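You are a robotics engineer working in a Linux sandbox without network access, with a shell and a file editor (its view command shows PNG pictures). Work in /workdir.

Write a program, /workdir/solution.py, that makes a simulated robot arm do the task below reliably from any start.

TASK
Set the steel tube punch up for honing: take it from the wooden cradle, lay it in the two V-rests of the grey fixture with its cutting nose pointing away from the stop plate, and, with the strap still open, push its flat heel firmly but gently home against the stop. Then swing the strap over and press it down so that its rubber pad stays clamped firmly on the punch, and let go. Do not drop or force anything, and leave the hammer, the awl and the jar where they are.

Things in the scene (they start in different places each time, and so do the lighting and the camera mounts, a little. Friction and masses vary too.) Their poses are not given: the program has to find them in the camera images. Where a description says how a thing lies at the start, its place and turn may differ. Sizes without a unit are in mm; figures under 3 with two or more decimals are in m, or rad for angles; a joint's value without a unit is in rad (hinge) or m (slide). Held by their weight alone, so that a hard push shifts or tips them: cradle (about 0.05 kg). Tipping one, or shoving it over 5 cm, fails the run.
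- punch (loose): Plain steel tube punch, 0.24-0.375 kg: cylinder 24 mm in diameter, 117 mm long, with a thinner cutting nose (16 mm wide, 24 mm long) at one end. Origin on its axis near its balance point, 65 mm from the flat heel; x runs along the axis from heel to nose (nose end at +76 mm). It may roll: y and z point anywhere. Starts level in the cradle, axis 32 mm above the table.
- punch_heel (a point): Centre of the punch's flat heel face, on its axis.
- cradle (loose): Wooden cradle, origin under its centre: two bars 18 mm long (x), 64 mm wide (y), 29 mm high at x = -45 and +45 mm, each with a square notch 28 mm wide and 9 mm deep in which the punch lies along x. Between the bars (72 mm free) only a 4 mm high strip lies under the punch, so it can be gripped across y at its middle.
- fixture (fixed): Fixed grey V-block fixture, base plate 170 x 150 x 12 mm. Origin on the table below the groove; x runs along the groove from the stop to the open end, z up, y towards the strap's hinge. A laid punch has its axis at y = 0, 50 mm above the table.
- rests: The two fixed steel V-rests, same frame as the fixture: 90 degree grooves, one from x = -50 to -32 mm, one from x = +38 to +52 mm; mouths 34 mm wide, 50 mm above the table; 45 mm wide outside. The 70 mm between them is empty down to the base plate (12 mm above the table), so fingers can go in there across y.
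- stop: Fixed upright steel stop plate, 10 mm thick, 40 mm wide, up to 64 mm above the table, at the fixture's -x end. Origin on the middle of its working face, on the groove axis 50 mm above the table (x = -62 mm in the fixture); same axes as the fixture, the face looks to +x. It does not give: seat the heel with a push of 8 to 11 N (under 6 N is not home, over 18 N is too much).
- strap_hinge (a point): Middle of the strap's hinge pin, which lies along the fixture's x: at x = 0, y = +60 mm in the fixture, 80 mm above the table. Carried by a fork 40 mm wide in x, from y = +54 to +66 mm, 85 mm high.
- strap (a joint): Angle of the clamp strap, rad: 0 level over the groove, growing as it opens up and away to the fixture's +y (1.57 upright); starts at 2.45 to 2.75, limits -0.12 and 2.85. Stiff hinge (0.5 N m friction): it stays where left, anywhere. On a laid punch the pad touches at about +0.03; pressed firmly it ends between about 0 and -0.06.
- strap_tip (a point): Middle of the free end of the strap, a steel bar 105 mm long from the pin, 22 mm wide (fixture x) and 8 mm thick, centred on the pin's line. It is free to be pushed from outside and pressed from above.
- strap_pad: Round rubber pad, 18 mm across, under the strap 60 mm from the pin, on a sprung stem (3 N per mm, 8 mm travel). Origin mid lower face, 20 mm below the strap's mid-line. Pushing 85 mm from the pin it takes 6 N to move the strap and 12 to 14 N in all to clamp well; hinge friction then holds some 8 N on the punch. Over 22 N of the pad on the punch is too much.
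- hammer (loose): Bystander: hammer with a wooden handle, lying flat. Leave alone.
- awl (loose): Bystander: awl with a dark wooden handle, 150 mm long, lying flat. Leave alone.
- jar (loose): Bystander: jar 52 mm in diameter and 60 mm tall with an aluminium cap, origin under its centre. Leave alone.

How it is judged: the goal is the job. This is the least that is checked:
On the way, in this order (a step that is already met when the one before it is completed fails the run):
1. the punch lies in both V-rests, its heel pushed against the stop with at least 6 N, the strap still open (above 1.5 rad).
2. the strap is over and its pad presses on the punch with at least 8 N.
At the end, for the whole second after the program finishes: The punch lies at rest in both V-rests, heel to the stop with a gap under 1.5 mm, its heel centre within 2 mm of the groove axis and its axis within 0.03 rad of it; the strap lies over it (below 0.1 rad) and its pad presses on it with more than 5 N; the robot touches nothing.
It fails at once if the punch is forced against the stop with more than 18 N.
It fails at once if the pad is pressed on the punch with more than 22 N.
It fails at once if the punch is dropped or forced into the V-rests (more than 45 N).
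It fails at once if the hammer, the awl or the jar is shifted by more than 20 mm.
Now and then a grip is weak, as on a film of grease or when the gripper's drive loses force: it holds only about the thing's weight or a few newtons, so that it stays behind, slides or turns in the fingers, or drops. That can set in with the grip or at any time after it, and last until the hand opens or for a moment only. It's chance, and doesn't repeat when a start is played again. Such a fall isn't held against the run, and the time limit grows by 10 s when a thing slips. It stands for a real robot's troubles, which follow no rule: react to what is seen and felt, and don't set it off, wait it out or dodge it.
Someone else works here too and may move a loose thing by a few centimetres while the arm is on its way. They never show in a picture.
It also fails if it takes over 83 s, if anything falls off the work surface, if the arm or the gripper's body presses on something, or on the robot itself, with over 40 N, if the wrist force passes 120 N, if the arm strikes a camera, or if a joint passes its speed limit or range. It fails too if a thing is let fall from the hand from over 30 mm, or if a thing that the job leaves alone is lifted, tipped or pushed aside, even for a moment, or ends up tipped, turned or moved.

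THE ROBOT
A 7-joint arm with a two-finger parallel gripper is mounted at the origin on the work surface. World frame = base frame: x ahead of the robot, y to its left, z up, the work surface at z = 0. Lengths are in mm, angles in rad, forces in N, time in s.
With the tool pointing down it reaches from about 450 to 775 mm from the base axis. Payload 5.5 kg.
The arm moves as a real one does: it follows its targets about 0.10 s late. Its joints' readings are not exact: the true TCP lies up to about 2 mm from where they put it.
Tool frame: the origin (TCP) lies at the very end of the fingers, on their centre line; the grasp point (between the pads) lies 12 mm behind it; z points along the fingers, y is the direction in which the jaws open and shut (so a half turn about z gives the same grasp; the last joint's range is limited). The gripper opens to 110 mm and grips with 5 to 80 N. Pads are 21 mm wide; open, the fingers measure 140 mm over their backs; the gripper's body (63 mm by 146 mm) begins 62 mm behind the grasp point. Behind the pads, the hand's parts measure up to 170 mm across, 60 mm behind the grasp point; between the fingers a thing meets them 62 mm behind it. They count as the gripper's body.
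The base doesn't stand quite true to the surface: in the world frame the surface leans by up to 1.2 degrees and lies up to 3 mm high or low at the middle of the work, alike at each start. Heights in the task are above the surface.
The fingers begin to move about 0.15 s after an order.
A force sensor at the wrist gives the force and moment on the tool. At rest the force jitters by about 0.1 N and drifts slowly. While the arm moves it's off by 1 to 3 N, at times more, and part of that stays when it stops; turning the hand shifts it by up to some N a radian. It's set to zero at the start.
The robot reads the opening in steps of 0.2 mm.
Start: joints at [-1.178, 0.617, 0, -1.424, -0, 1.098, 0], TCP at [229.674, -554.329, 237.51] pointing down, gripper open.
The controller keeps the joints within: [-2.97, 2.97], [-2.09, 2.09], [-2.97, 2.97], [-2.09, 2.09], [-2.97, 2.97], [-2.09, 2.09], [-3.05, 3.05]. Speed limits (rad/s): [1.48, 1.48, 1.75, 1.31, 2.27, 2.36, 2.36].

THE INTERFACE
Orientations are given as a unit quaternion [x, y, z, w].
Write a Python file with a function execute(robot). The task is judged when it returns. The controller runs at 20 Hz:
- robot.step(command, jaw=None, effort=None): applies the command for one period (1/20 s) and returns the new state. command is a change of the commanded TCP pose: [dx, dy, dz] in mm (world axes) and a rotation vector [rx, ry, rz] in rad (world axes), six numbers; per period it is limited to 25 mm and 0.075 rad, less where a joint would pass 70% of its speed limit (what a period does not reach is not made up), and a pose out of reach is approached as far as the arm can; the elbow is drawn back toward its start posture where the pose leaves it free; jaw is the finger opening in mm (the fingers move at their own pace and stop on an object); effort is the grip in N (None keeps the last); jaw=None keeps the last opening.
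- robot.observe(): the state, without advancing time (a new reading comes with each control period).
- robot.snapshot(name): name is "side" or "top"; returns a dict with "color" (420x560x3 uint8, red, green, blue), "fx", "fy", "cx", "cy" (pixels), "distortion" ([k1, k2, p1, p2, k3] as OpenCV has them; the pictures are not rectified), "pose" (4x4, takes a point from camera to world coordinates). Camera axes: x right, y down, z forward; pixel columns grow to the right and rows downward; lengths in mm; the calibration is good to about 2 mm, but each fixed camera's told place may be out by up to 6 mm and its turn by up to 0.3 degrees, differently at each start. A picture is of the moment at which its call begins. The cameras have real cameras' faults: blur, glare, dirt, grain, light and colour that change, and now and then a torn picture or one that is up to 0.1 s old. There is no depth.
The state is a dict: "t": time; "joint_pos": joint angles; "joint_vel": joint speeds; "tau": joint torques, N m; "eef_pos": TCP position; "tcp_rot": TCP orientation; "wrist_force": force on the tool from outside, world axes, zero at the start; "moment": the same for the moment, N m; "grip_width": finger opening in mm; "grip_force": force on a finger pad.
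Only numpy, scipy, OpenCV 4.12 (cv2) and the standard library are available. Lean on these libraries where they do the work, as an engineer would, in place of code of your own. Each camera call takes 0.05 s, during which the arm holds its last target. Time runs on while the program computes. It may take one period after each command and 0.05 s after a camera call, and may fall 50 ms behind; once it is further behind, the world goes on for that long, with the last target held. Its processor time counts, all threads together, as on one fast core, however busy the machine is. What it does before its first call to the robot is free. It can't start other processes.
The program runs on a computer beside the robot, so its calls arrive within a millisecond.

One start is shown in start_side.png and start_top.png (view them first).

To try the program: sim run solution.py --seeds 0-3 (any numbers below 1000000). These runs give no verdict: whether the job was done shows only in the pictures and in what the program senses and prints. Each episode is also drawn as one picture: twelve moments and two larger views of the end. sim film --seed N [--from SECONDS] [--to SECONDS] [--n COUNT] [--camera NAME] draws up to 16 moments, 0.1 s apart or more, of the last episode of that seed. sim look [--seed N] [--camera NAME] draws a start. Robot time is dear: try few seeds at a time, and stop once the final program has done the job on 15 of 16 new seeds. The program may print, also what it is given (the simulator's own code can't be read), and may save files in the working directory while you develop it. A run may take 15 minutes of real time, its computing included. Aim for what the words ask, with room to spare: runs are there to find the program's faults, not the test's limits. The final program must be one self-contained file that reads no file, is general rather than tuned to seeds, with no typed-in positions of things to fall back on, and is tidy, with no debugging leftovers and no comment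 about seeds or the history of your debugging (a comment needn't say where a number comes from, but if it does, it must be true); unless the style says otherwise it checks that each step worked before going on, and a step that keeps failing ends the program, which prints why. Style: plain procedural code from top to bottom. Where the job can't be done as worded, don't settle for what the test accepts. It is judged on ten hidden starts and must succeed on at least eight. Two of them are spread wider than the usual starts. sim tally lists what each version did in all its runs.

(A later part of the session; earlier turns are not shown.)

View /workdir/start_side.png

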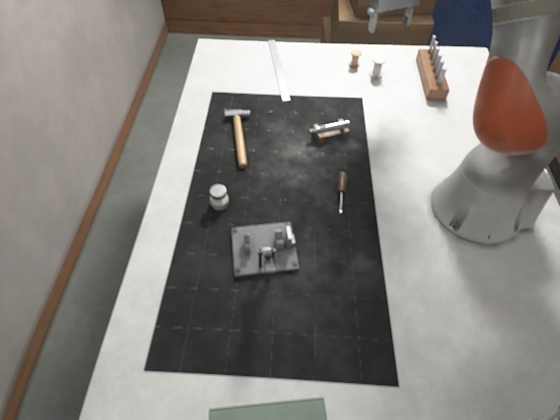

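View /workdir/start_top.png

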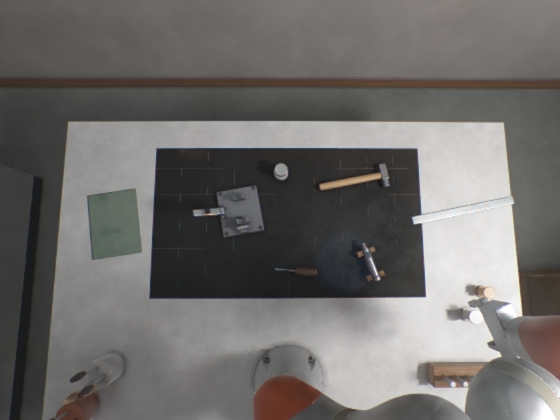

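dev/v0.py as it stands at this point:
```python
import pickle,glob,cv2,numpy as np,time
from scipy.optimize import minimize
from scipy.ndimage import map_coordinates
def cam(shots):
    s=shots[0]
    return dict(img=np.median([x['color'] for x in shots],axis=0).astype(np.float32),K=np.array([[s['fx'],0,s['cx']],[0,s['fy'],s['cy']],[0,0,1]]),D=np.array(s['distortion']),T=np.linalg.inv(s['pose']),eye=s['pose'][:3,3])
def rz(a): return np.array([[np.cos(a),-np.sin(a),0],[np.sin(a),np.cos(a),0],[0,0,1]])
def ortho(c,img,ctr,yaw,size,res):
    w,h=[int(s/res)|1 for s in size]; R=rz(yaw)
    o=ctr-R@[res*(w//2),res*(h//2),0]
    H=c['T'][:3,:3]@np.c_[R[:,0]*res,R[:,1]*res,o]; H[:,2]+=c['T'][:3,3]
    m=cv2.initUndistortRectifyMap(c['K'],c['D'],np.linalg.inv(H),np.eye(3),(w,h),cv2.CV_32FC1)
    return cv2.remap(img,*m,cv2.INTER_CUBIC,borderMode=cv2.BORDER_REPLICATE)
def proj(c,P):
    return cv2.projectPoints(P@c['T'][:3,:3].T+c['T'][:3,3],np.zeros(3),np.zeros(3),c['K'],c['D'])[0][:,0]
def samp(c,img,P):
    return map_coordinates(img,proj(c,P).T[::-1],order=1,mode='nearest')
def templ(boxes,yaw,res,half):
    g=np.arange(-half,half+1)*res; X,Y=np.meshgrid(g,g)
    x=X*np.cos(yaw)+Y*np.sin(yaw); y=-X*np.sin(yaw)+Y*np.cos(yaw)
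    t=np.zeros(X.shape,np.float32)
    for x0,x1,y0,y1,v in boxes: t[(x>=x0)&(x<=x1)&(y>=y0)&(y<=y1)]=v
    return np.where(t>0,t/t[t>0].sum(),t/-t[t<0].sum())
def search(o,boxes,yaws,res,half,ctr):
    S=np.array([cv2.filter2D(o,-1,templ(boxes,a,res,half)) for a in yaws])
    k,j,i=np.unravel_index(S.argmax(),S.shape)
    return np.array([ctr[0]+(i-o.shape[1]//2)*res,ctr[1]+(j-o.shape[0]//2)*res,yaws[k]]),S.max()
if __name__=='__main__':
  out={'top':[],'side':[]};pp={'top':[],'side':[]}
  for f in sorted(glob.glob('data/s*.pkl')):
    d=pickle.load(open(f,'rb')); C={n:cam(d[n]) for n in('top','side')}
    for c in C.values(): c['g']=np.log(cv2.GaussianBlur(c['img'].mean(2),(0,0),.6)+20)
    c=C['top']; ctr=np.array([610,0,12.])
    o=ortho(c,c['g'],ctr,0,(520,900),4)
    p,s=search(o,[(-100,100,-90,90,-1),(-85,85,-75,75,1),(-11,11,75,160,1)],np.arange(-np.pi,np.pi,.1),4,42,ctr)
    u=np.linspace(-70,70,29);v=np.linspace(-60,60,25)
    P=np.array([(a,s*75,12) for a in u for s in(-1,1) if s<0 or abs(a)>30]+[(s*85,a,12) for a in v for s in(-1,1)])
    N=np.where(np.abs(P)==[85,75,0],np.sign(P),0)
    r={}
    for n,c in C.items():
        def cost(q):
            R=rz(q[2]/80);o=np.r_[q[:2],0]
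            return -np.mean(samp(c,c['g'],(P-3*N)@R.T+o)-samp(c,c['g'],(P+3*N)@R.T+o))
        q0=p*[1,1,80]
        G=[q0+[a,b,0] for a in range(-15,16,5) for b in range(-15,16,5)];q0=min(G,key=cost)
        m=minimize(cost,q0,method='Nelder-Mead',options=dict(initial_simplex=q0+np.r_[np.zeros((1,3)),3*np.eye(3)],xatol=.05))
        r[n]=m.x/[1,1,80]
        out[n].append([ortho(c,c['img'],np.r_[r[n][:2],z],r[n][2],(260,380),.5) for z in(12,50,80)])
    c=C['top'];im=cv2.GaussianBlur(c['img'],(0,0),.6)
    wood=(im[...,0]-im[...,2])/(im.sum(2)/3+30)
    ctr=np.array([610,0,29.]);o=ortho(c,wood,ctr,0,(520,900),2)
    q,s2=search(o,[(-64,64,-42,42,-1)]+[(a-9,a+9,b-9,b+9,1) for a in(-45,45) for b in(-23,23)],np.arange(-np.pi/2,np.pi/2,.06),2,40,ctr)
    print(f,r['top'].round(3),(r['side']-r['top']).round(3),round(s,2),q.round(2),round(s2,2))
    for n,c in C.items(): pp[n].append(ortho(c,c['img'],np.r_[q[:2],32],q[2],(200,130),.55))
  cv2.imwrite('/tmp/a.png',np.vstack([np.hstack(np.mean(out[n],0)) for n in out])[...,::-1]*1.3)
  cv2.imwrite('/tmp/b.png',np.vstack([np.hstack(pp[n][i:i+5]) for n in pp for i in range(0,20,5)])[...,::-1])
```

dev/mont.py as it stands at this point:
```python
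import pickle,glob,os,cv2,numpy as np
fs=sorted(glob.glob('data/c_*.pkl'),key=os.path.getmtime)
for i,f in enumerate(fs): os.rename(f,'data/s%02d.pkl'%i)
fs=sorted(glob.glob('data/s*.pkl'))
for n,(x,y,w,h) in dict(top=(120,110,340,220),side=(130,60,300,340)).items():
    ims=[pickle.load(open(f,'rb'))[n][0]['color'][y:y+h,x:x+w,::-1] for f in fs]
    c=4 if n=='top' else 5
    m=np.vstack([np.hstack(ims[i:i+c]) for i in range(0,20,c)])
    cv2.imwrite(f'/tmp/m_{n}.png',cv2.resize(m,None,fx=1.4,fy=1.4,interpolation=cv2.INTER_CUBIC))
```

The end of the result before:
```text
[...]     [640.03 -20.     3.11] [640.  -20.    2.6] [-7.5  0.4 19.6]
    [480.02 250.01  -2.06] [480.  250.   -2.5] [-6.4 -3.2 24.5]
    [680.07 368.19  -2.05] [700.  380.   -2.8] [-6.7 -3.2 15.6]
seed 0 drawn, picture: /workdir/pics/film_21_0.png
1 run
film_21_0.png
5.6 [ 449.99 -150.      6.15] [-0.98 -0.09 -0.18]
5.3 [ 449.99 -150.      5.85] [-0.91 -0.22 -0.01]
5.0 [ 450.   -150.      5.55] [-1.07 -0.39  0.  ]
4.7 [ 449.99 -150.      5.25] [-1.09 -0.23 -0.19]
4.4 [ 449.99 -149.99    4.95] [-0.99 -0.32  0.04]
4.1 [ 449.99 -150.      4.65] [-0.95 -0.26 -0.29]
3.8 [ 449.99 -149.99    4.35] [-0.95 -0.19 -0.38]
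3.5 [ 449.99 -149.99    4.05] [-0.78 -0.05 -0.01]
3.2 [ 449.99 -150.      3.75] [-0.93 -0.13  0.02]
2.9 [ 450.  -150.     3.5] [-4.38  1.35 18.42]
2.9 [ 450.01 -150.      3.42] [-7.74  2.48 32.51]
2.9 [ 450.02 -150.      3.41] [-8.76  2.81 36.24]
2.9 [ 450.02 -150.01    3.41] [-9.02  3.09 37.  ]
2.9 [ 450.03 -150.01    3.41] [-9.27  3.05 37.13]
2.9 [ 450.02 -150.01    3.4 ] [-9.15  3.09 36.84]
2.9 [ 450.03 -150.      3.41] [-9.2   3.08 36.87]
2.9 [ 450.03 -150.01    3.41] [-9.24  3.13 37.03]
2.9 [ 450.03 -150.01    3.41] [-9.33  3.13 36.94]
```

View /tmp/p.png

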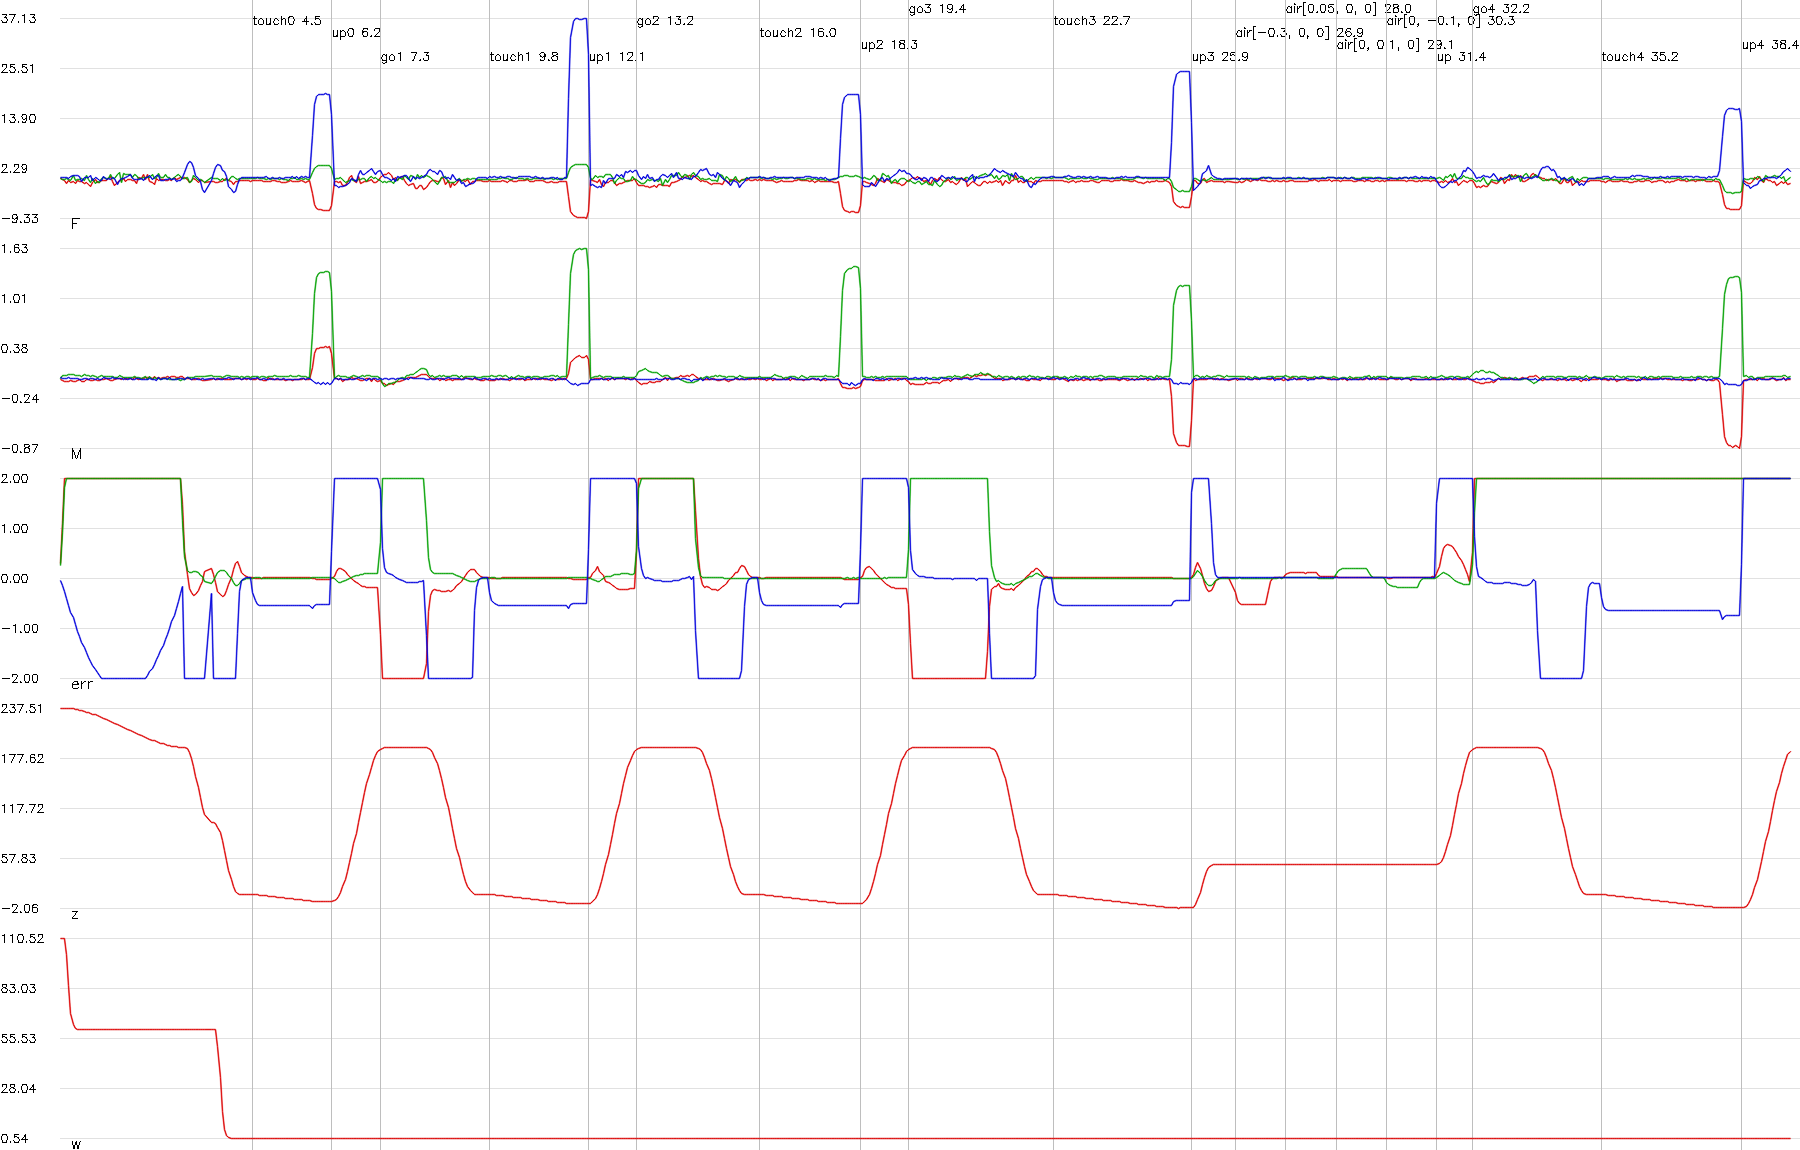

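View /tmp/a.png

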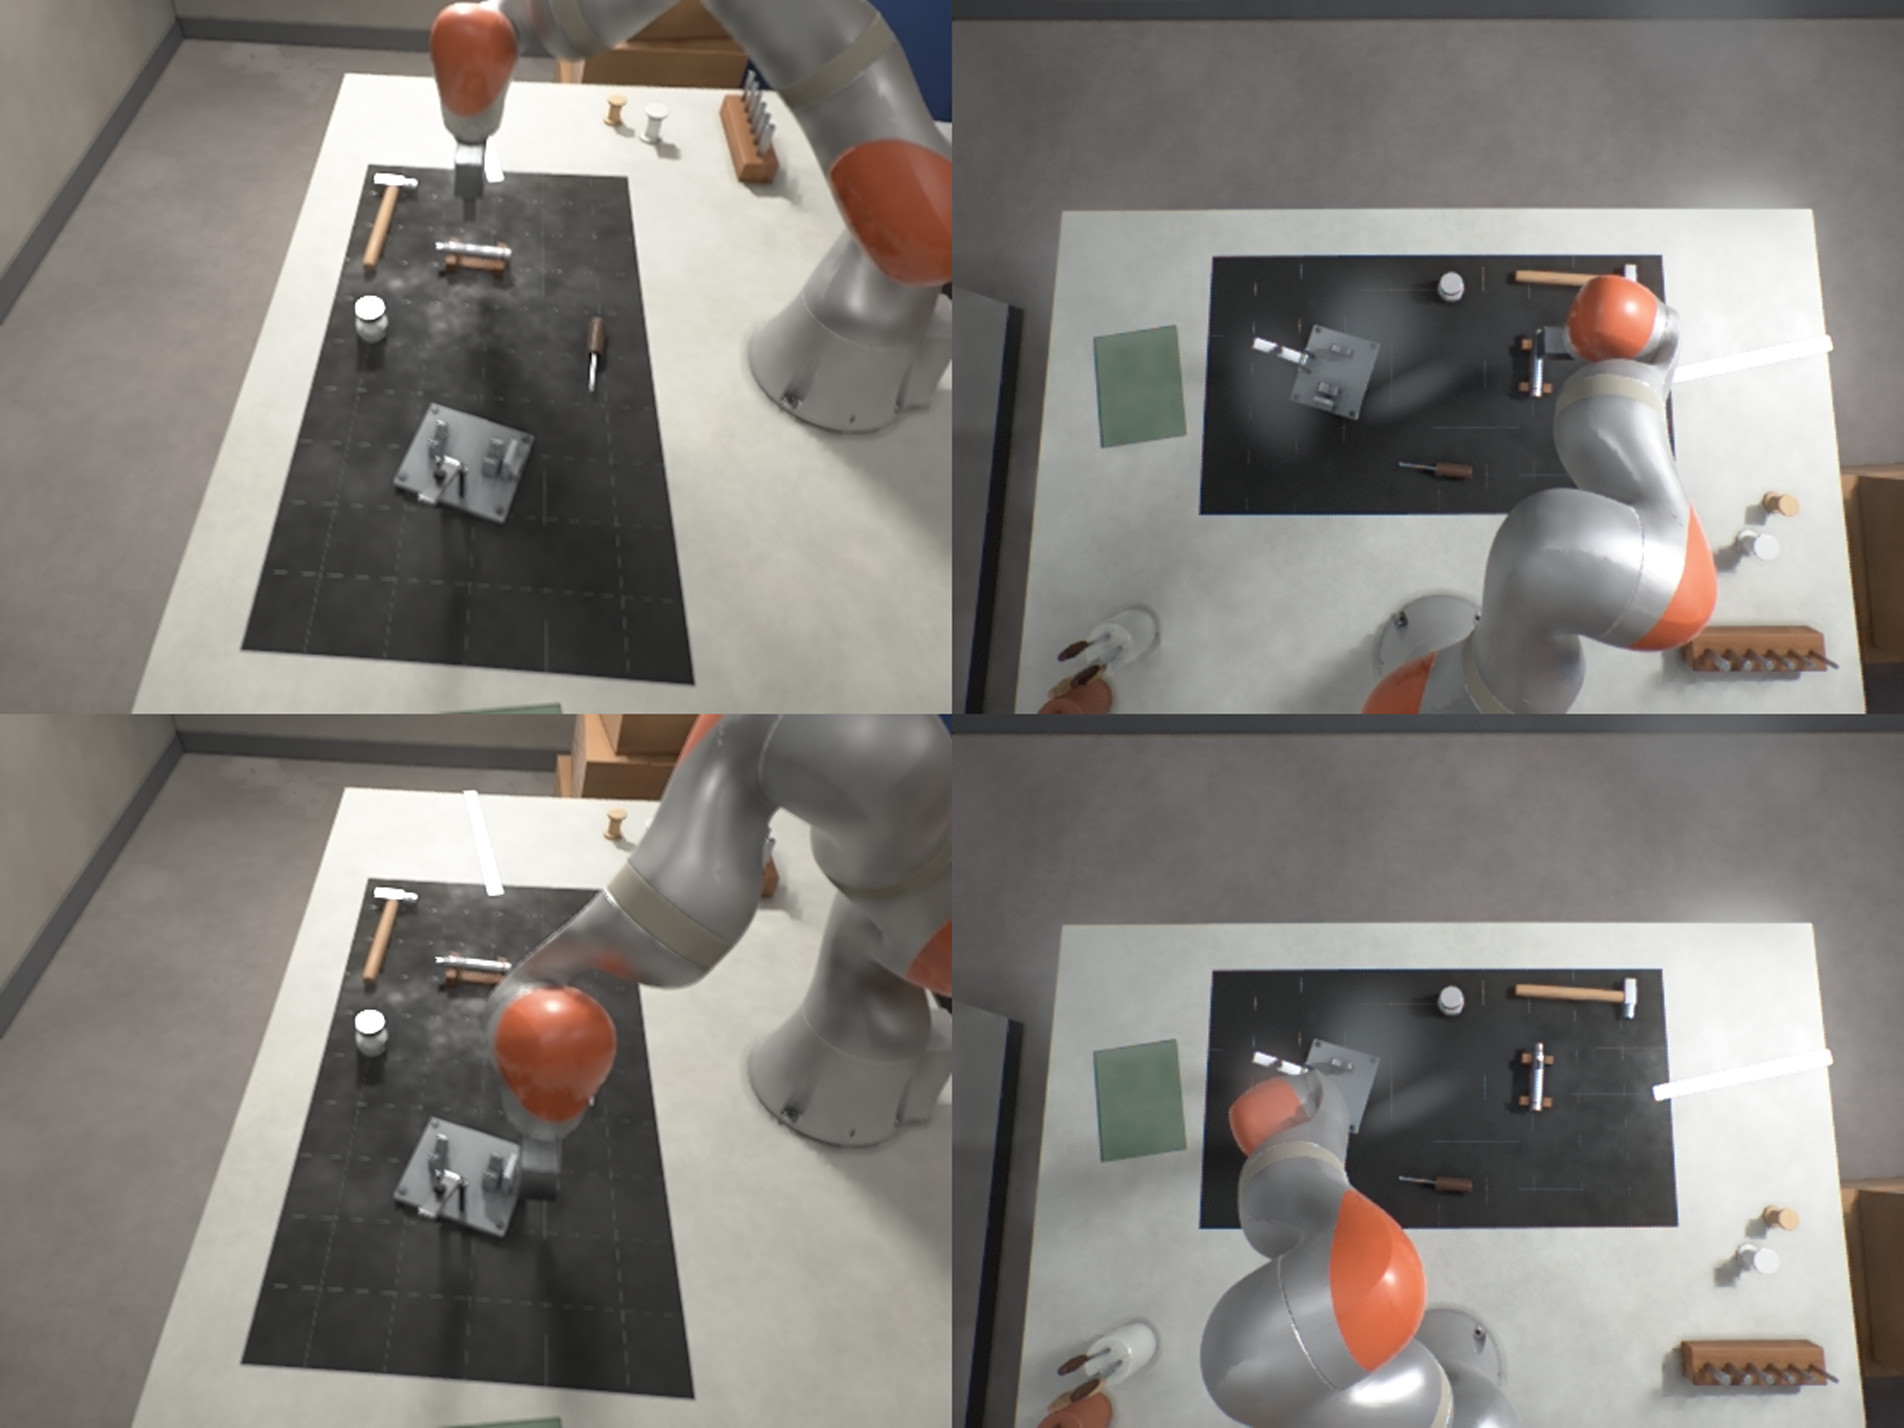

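```bash
cd /workdir; python3 -c "
import numpy as np
P=np.array([(600,-250,6.3),(450,-150,3.6),(640,-20,3.3),(480,250,-1.9),(680,368,-1.9)])
A=np.c_[np.ones(5),P[:,:2]];c=np.linalg.lstsq(A,P[:,2])[0];print(c,A@c-P[:,2])"
cat > dev/head.py <<'E'
"""Lay the tube punch in the V-rests, seat its heel on the stop and clamp it with the strap.

Units are mm, rad, N and s. All poses are in the table frame, whose z is the height above the
work surface. A pose is a pair (position, scipy Rotation).
"""
from types import SimpleNamespace

import cv2
import numpy as np
from scipy.ndimage import map_coordinates
from scipy.optimize import minimize
from scipy.spatial.transform import Rotation

cv2.setNumThreads(1)

X, Y, Z = np.eye(3)

# Lean and height of the work surface in the robot's base frame, measured by touch.
TABLE_TURN = Rotation.from_rotvec([-0.0143, -0.0080, 0.0])
TABLE_ORIGIN = np.array([0.0, 0.0, -2.2])

# The part of the table that is searched in the pictures.
SEARCH_CENTRE = np.array([580.0, 0.0])
SEARCH_SIZE = np.array([620.0, 1100.0])

HEEL_X, SHOULDER_X, NOSE_X = -65.0, 52.0, 76.0
PUNCH_RADIUS, NOSE_RADIUS = 12.0, 8.0
CRADLE_AXIS_Z, CRADLE_TOP_Z = 32.0, 29.0
PLATE_CENTRE = np.array([0.0, 5.0, 12.0])


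class Failure(Exception):
    """A step did not work; the message says why."""


def turn(axis, angle):
    return Rotation.from_rotvec(axis * angle)


def heading(rotation):
    x_axis = rotation.apply(X)
    return np.arctan2(x_axis[1], x_axis[0])


def from_frame(pose, points):
    return pose[0] + pose[1].apply(points)


def to_frame(pose, points):
    return pose[1].inv().apply(points - pose[0])


# ---------------------------------------------------------------------------------- pictures

def take_view(robot, name, shift=(0.0, 0.0, 0.0)):
    """Median of three pictures, which drops a torn one, with the camera's place moved by shift."""
    shots = [robot.snapshot(name) for _ in range(3)]
    a, b, c = (shot["color"] for shot in shots)
    median = np.maximum(np.minimum(a, b), np.minimum(np.maximum(a, b), c))
    colour = cv2.GaussianBlur(median.astype(np.float32), (0, 0), 0.6)
    grey = cv2.cvtColor(colour, cv2.COLOR_RGB2GRAY)
    shot = shots[0]
    return SimpleNamespace(
        bright=np.log(grey + 20),
        wood=(colour[..., 0] - colour[..., 2]) / (grey + 30),
        matrix=np.array([[shot["fx"], 0, shot["cx"]], [0, shot["fy"], shot["cy"]], [0, 0, 1]]),
        distortion=np.array(shot["distortion"], float),
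        axes=TABLE_TURN.inv().as_matrix() @ shot["pose"][:3, :3],
        eye=TABLE_TURN.inv().apply(shot["pose"][:3, 3] - TABLE_ORIGIN) + shift)


def project(view, points):
    local = (points - view.eye) @ view.axes
    return cv2.projectPoints(local, np.zeros(3), np.zeros(3), view.matrix, view.distortion)[0][:, 0]


def sample(view, image, points):
    return map_coordinates(image, project(view, points).T[::-1], order=1, mode="nearest")


def plan_view(view, image, centre, yaw, size, cell):
    """The picture redrawn on the level plane through centre; columns run along yaw."""
    columns, rows = (int(side / cell) | 1 for side in size)
    along, across = cell * turn(Z, yaw).apply([X, Y])
    corner = centre - along * (columns // 2) - across * (rows // 2)
    homography = view.axes.T @ np.column_stack([along, across, corner - view.eye])
    maps = cv2.initUndistortRectifyMap(view.matrix, view.distortion, np.linalg.inv(homography),
                                       np.eye(3), (columns, rows), cv2.CV_32FC1)
    return cv2.remap(image, *maps, cv2.INTER_LINEAR, borderMode=cv2.BORDER_REPLICATE)


def search(view, image, height, yaws, cell, rate):
    """Best (x, y, yaw) and its score for a shape that rate() scores from means over boxes."""
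    centre = np.append(SEARCH_CENTRE, height)
    margin = int(170 / cell)
    best_score, best = -np.inf, None
    for yaw in yaws:
        axes = turn(Z, yaw).as_matrix()[:2, :2]
        size = np.abs(axes.T) @ SEARCH_SIZE + 2 * margin * cell
        sums = cv2.integral(plan_view(view, image, centre, yaw, size, cell), sdepth=cv2.CV_32F)
        rows, columns = np.array(sums.shape) - 1 - 2 * margin

        def box(*bounds):
            x0, x1, y0, y1 = (margin + int(np.floor(bound / cell)) + 1 for bound in bounds)
            band = sums[y1:y1 + rows] - sums[y0:y0 + rows]
            return (band[:, x1:x1 + columns] - band[:, x0:x0 + columns]) / ((x1 - x0) * (y1 - y0))

        _, score, _, (column, row) = cv2.minMaxLoc(rate(box))
        if score > best_score:
            offset = cell * np.array([column - columns // 2, row - rows // 2])
            best_score, best = score, np.append(SEARCH_CENTRE + axes @ offset, yaw)
    return best, best_score


def maximise(score, start, steps):
    """Local maximum of score and its value; steps are the parameters' scales."""
    count = len(start)
    result = minimize(lambda u: -score(start + u * steps), np.zeros(count), method="Nelder-Mead",
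                      options={"initial_simplex": np.vstack([np.zeros(count), np.eye(count)]),
                               "xatol": 0.04, "fatol": 1e-3})
    return start + result.x * steps, -result.fun


def edge_contrast(view, image, pose, points, normals):
    """Mean rise of the image from just outside an outline to just inside it."""
    probes = from_frame(pose, np.vstack([points - 3 * normals, points + 3 * normals]))
    inside, outside = sample(view, image, probes).reshape(2, -1)
    return np.mean(inside - outside)


def level_pose(place, height=0.0):
    return np.array([place[0], place[1], height]), turn(Z, place[2])


def box_outline(centre, half_x, half_y, count):
    """Points along a level rectangle's sides, and their outward normals."""
    sides = [(X, Y, half_x, half_y), (-X, Y, half_x, half_y),
             (Y, X, half_y, half_x), (-Y, X, half_y, half_x)]
    pairs = [(centre + normal * out + tangent * half * u, normal)
             for normal, tangent, out, half in sides for u in np.linspace(-0.85, 0.85, count)]
    return np.array(pairs).transpose(1, 0, 2)


# ---------------------------------------------------------------------------- finding things

def rate_fixture(box):
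    """A plate brighter than the mat on all four sides, with the open strap jutting out to +y."""
    plate = box(-80, 80, -65, 75)
    around = np.maximum.reduce([box(-108, -92, -65, 75), box(92, 108, -65, 75),
                                box(-80, 80, -93, -77), box(-80, -35, 87, 103),
                                box(35, 80, 87, 103)])
    strap = box(-15, 25, 95, 150) - np.maximum(box(-65, -35, 95, 150), box(45, 75, 95, 150))
    return plate - around + 0.4 * np.minimum(strap, 0.5)


def find_fixture(views):
    """The fixture's pose, averaged over both cameras, and the shift that makes each agree."""
    top = views["top"]
    rough, _ = search(top, top.bright, PLATE_CENTRE[2], np.arange(-np.pi, np.pi, 0.1), 6,
                      rate_fixture)
    points, normals = box_outline(PLATE_CENTRE, 85, 75, 24)
    clear_of_strap = (normals[:, 1] < 1) | (np.abs(points[:, 0]) > 32)
    points, normals = points[clear_of_strap], normals[clear_of_strap]
    places = {}
    for name, view in views.items():
        def score(place):
            return edge_contrast(view, view.bright, level_pose(place), points, normals)

        grid = [rough + [dx, dy, 0] for dx in range(-18, 19, 6) for dy in range(-18, 19, 6)]
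        places[name], contrast = maximise(score, max(grid, key=score), np.array([3, 3, 0.04]))
        print(name,contrast) #DBG
        if contrast < 0.1:
            raise Failure(f"the {name} camera does not show the fixture")
    if np.any(np.abs(places["top"] - places["side"]) > [28, 28, 0.05]):
        raise Failure("the cameras disagree about the fixture")
    mean = (places["top"] + places["side"]) / 2
    return level_pose(mean), {name: (mean - place) * [1, 1, 0] for name, place in places.items()}


def rate_cradle(box):
    """Four wooden ears with no wood between or beyond them."""
    ears = [box(x - 8, x + 8, y - 8, y + 8) for x in (-45, 45) for y in (-23, 23)]
    gaps = [box(-25, 25, 18, 34), box(-25, 25, -34, -18),
            box(-76, -60, -32, 32), box(60, 76, -32, 32)]
    return (np.minimum.reduce(ears) + sum(ears) / 4) / 2 - np.maximum.reduce(gaps)


def punch_contrast(view, image, pose, stations):
    """Contrast along the punch's outline as this camera sees it, at the given stations in x."""
    side = np.cross(to_frame(pose, view.eye), X)
    side /= np.linalg.norm(side)
    radii = np.where(stations > SHOULDER_X, NOSE_RADIUS, PUNCH_RADIUS) - 1
    pairs = [(x * X + sign * radius * side, sign * side)
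             for x, radius in zip(stations, radii) for sign in (-1, 1)]
    pairs += [(HEEL_X * X + u * side, -X) for u in np.linspace(-9, 9, 7)]
    pairs += [(NOSE_X * X + u * side, X) for u in np.linspace(-5, 5, 4)]
    return edge_contrast(view, image, pose, *np.array(pairs).transpose(1, 0, 2))


def find_cradled_punch(top):
    """Pose of the punch if it lies in its cradle, else None."""
    rough, found = search(top, top.wood, CRADLE_TOP_Z, np.arange(0, np.pi, 0.1), 4, rate_cradle)
    if found < 0.06:
        return None
    points, normals = np.hstack([box_outline(np.array([x, y, 0.0]), 9, 9, 3)
                                 for x in (-45, 45) for y in (-23, 23)])
    cradle, _ = maximise(lambda place: edge_contrast(top, top.wood, level_pose(place, CRADLE_TOP_Z),
                                                     points, normals),
                         rough, np.array([2, 2, 0.04]))
    between_bars = np.array([-62, -59, -28, -21, -14, -7, 0, 7, 14, 60, 64, 68, 72])
    fits = []
    for flip in (0, np.pi):
        centre, rotation = level_pose(cradle + [0, 0, flip], CRADLE_AXIS_Z)
        for slide in np.arange(-14, 14.5, 1):
            pose = centre + rotation.apply(slide * X), rotation
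            fits.append((punch_contrast(top, top.bright, pose, between_bars), pose, flip, slide))
    print('cradle',round(found,2),[[round(v,2) for v in max((f[0],f[3]) for f in fits if f[2]==k)] for k in (0,np.pi)]) #DBG
    contrast, pose = max(fits, key=lambda fit: fit[0])[:2]
    return pose if contrast > 0.1 else None
E
cat > dev/tv.py <<'E'
import pickle,glob,time,sys
sys.path.insert(0,'dev')
from head import *
np.set_printoptions(precision=2,suppress=True,legacy='1.25')
class Rb:
    def __init__(s,d): s.d=d;s.i=0
    def snapshot(s,n): s.i+=1;return s.d[n][s.i%3]
for f in sorted(glob.glob('data/s*.pkl')):
    r=Rb(pickle.load(open(f,'rb')));t=time.process_time()
    V={n:take_view(r,n) for n in('top','side')};t1=time.process_time()
    fx,sh=find_fixture(V);t2=time.process_time()
    p=find_cradled_punch(V['top']);t3=time.process_time()
    print(f,fx[0],round(heading(fx[1]),3),sh['top'],p[0],round(heading(p[1]),2),np.diff([t,t1,t2,t3]))
E
python3 dev/tv.py | paste - - - -
```

View /workdir/pics/film_21_0.png

```text
[-2.33060907  0.00838431 -0.01435473] [-0.01134076 -0.00446023  0.0224436   0.00517684 -0.01181946]
top 0.4969554841518402	side 0.5582000613212585	cradle 0.28 [[0.29, -8.0], [0.4, -2.0]]	data/s00.pkl [634.04 208.09   0.  ] 0.271 [ 1.66 -3.65  0.  ] [ 490.65 -329.04   32.  ] -0.13 [0.03 0.26 0.17]
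top 0.33911970257759094	side 0.5436785221099854	cradle 0.28 [[0.46, -14.0], [0.58, 2.0]]	data/s01.pkl [578.86 217.07   0.  ] -0.29 [-3.73  1.61  0.  ] [ 591.9  -207.38   32.  ] -0.1 [0.02 0.18 0.17]
top 0.592866837978363	side 0.55973881483078	cradle 0.34 [[0.58, -3.0], [0.73, -7.0]]	data/s02.pkl [563.07 150.11   0.  ] -0.244 [1.28 3.63 0.  ] [ 608.67 -171.12   32.  ] -0.43 [0.01 0.17 0.17]
top 0.5236348509788513	side 0.5633119344711304	cradle 0.26 [[0.45, -12.0], [0.55, 2.0]]	data/s03.pkl [616.77 153.08   0.  ] 0.048 [ 0.03  1.75 -0.  ] [ 532.65 -195.66   32.  ] -0.44 [0.01 0.19 0.17]
top 0.6025894284248352	side 0.5843943953514099	cradle 0.26 [[0.33, -14.0], [0.51, 9.0]]	data/s04.pkl [548.27 243.57   0.  ] -0.251 [1.85 2.35 0.  ] [ 555.59 -148.43   32.  ] -0.07 [0.01 0.18 0.17]
top 0.45250946283340454	side 0.48906180262565613	cradle 0.17 [[0.27, -6.0], [0.33, -4.0]]	data/s05.pkl [578.84  93.99   0.  ] -0.13 [1.02 0.92 0.  ] [ 509.05 -366.72   32.  ] -0.59 [0.01 0.18 0.17]
top 0.6261687874794006	side 0.5668256878852844	cradle 0.26 [[0.62, 7.0], [0.42, -14.0]]	data/s06.pkl [561.84 136.52   0.  ] -0.074 [ 1.88  3.09 -0.  ] [ 516.95 -244.46   32.  ] 0.1 [0.01 0.17 0.17]
top 0.5273971557617188	side 0.4570918381214142	cradle 0.26 [[0.5, -11.0], [0.63, 0.0]]	data/s07.pkl [523.38 163.42   0.  ] 0.171 [-2.28 -1.92 -0.  ] [ 454.28 -291.25   32.  ] -0.59 [0.01 0.18 0.18]
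top 0.48781657218933105	side 0.4328259229660034	cradle 0.27 [[0.46, -10.0], [0.36, 0.0]]	data/s08.pkl [673.32  56.82   0.  ] 0.171 [-3.02  5.78  0.  ] [ 501.25 -157.4    32.  ] 0.42 [0.01 0.2  0.17]
top 0.6005473136901855	side 0.5417075753211975	cradle 0.27 [[0.41, -14.0], [0.62, 9.0]]	data/s09.pkl [506.11 216.91   0.  ] -0.161 [1.61 2.84 0.  ] [ 494.39 -247.23   32.  ] -0.14 [0.01 0.19 0.19]
top 0.5916666984558105	side 0.40344300866127014	cradle 0.24 [[0.57, 0.0], [0.44, -11.0]]	data/s10.pkl [630.28  63.2    0.  ] -0.211 [-0.44  5.01  0.  ] [ 425.38 -345.37   32.  ] 0.46 [0.01 0.19 0.19]
top 0.6488763093948364	side 0.5136898159980774	cradle 0.29 [[0.37, -11.0], [0.48, 0.0]]	data/s11.pkl [479.43  89.9    0.  ] -0.189 [ 0.48 -1.09  0.  ] [ 568.82 -231.39   32.  ] -0.06 [0.01 0.19 0.17]
top 0.351765900850296	side 0.4452609717845917	cradle 0.17 [[0.16, -14.0], [0.25, 8.0]]	data/s12.pkl [581.22  66.33   0.  ] -0.28 [ 6.33 -0.46  0.  ] [ 466.6  -235.04   32.  ] -0.81 [0.01 0.18 0.17]
top 0.48236677050590515	side 0.5112500190734863	cradle 0.29 [[0.34, -14.0], [0.45, 6.0]]	data/s13.pkl [610.91  61.88   0.  ] -0.14 [-4.06 -0.94  0.  ] [ 489.75 -123.24   32.  ] -0.34 [0.01 0.18 0.17]
top 0.5196381211280823	side 0.4940461814403534	cradle 0.25 [[0.42, -5.0], [0.3, -5.0]]	data/s14.pkl [657.49  50.92   0.  ] 0.217 [ 2.75 -2.04  0.  ] [ 625.25 -168.06   32.  ] 0.73 [0.01 0.19 0.17]
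top 0.5247340202331543	side 0.449650377035141	cradle 0.25 [[0.42, -14.0], [0.49, 4.0]]	data/s15.pkl [522.28 135.     0.  ] -0.275 [-1.33  1.02  0.  ] [ 458.7 -236.3   32. ] -0.46 [0.01 0.18 0.17]
top 0.5423974990844727	side 0.6051895022392273	cradle 0.24 [[0.36, -9.0], [0.31, -1.0]]	data/s16.pkl [491.85 242.1    0.  ] -0.095 [3.95 0.18 0.  ] [ 567.62 -264.68   32.  ] 0.63 [0.01 0.19 0.17]
top 0.6366171836853027	side 0.5162378549575806	cradle 0.21 [[0.41, 5.0], [0.31, -14.0]]	data/s17.pkl [598.12  60.67   0.  ] -0.079 [ 3.6  -4.41  0.  ] [ 414.85 -206.15   32.  ] 0.26 [0.01 0.19 0.17]
top 0.5610432028770447	side 0.3675248920917511	cradle 0.3 [[0.53, 3.0], [0.37, -13.0]]	data/s18.pkl [645.57  71.81   0.  ] -0.253 [-0.44  3.83  0.  ] [ 530.89 -133.71   32.  ] 0.1 [0.01 0.18 0.17]
top 0.5030396580696106	side 0.5022604465484619	cradle 0.29 [[0.56, 2.0], [0.46, -12.0]]	data/s19.pkl [574.12 219.05   0.  ] -0.26 [ 2.09 -1.97  0.  ] [ 401.81 -281.69   32.  ] 0.08 [0.01 0.17 0.16]
```

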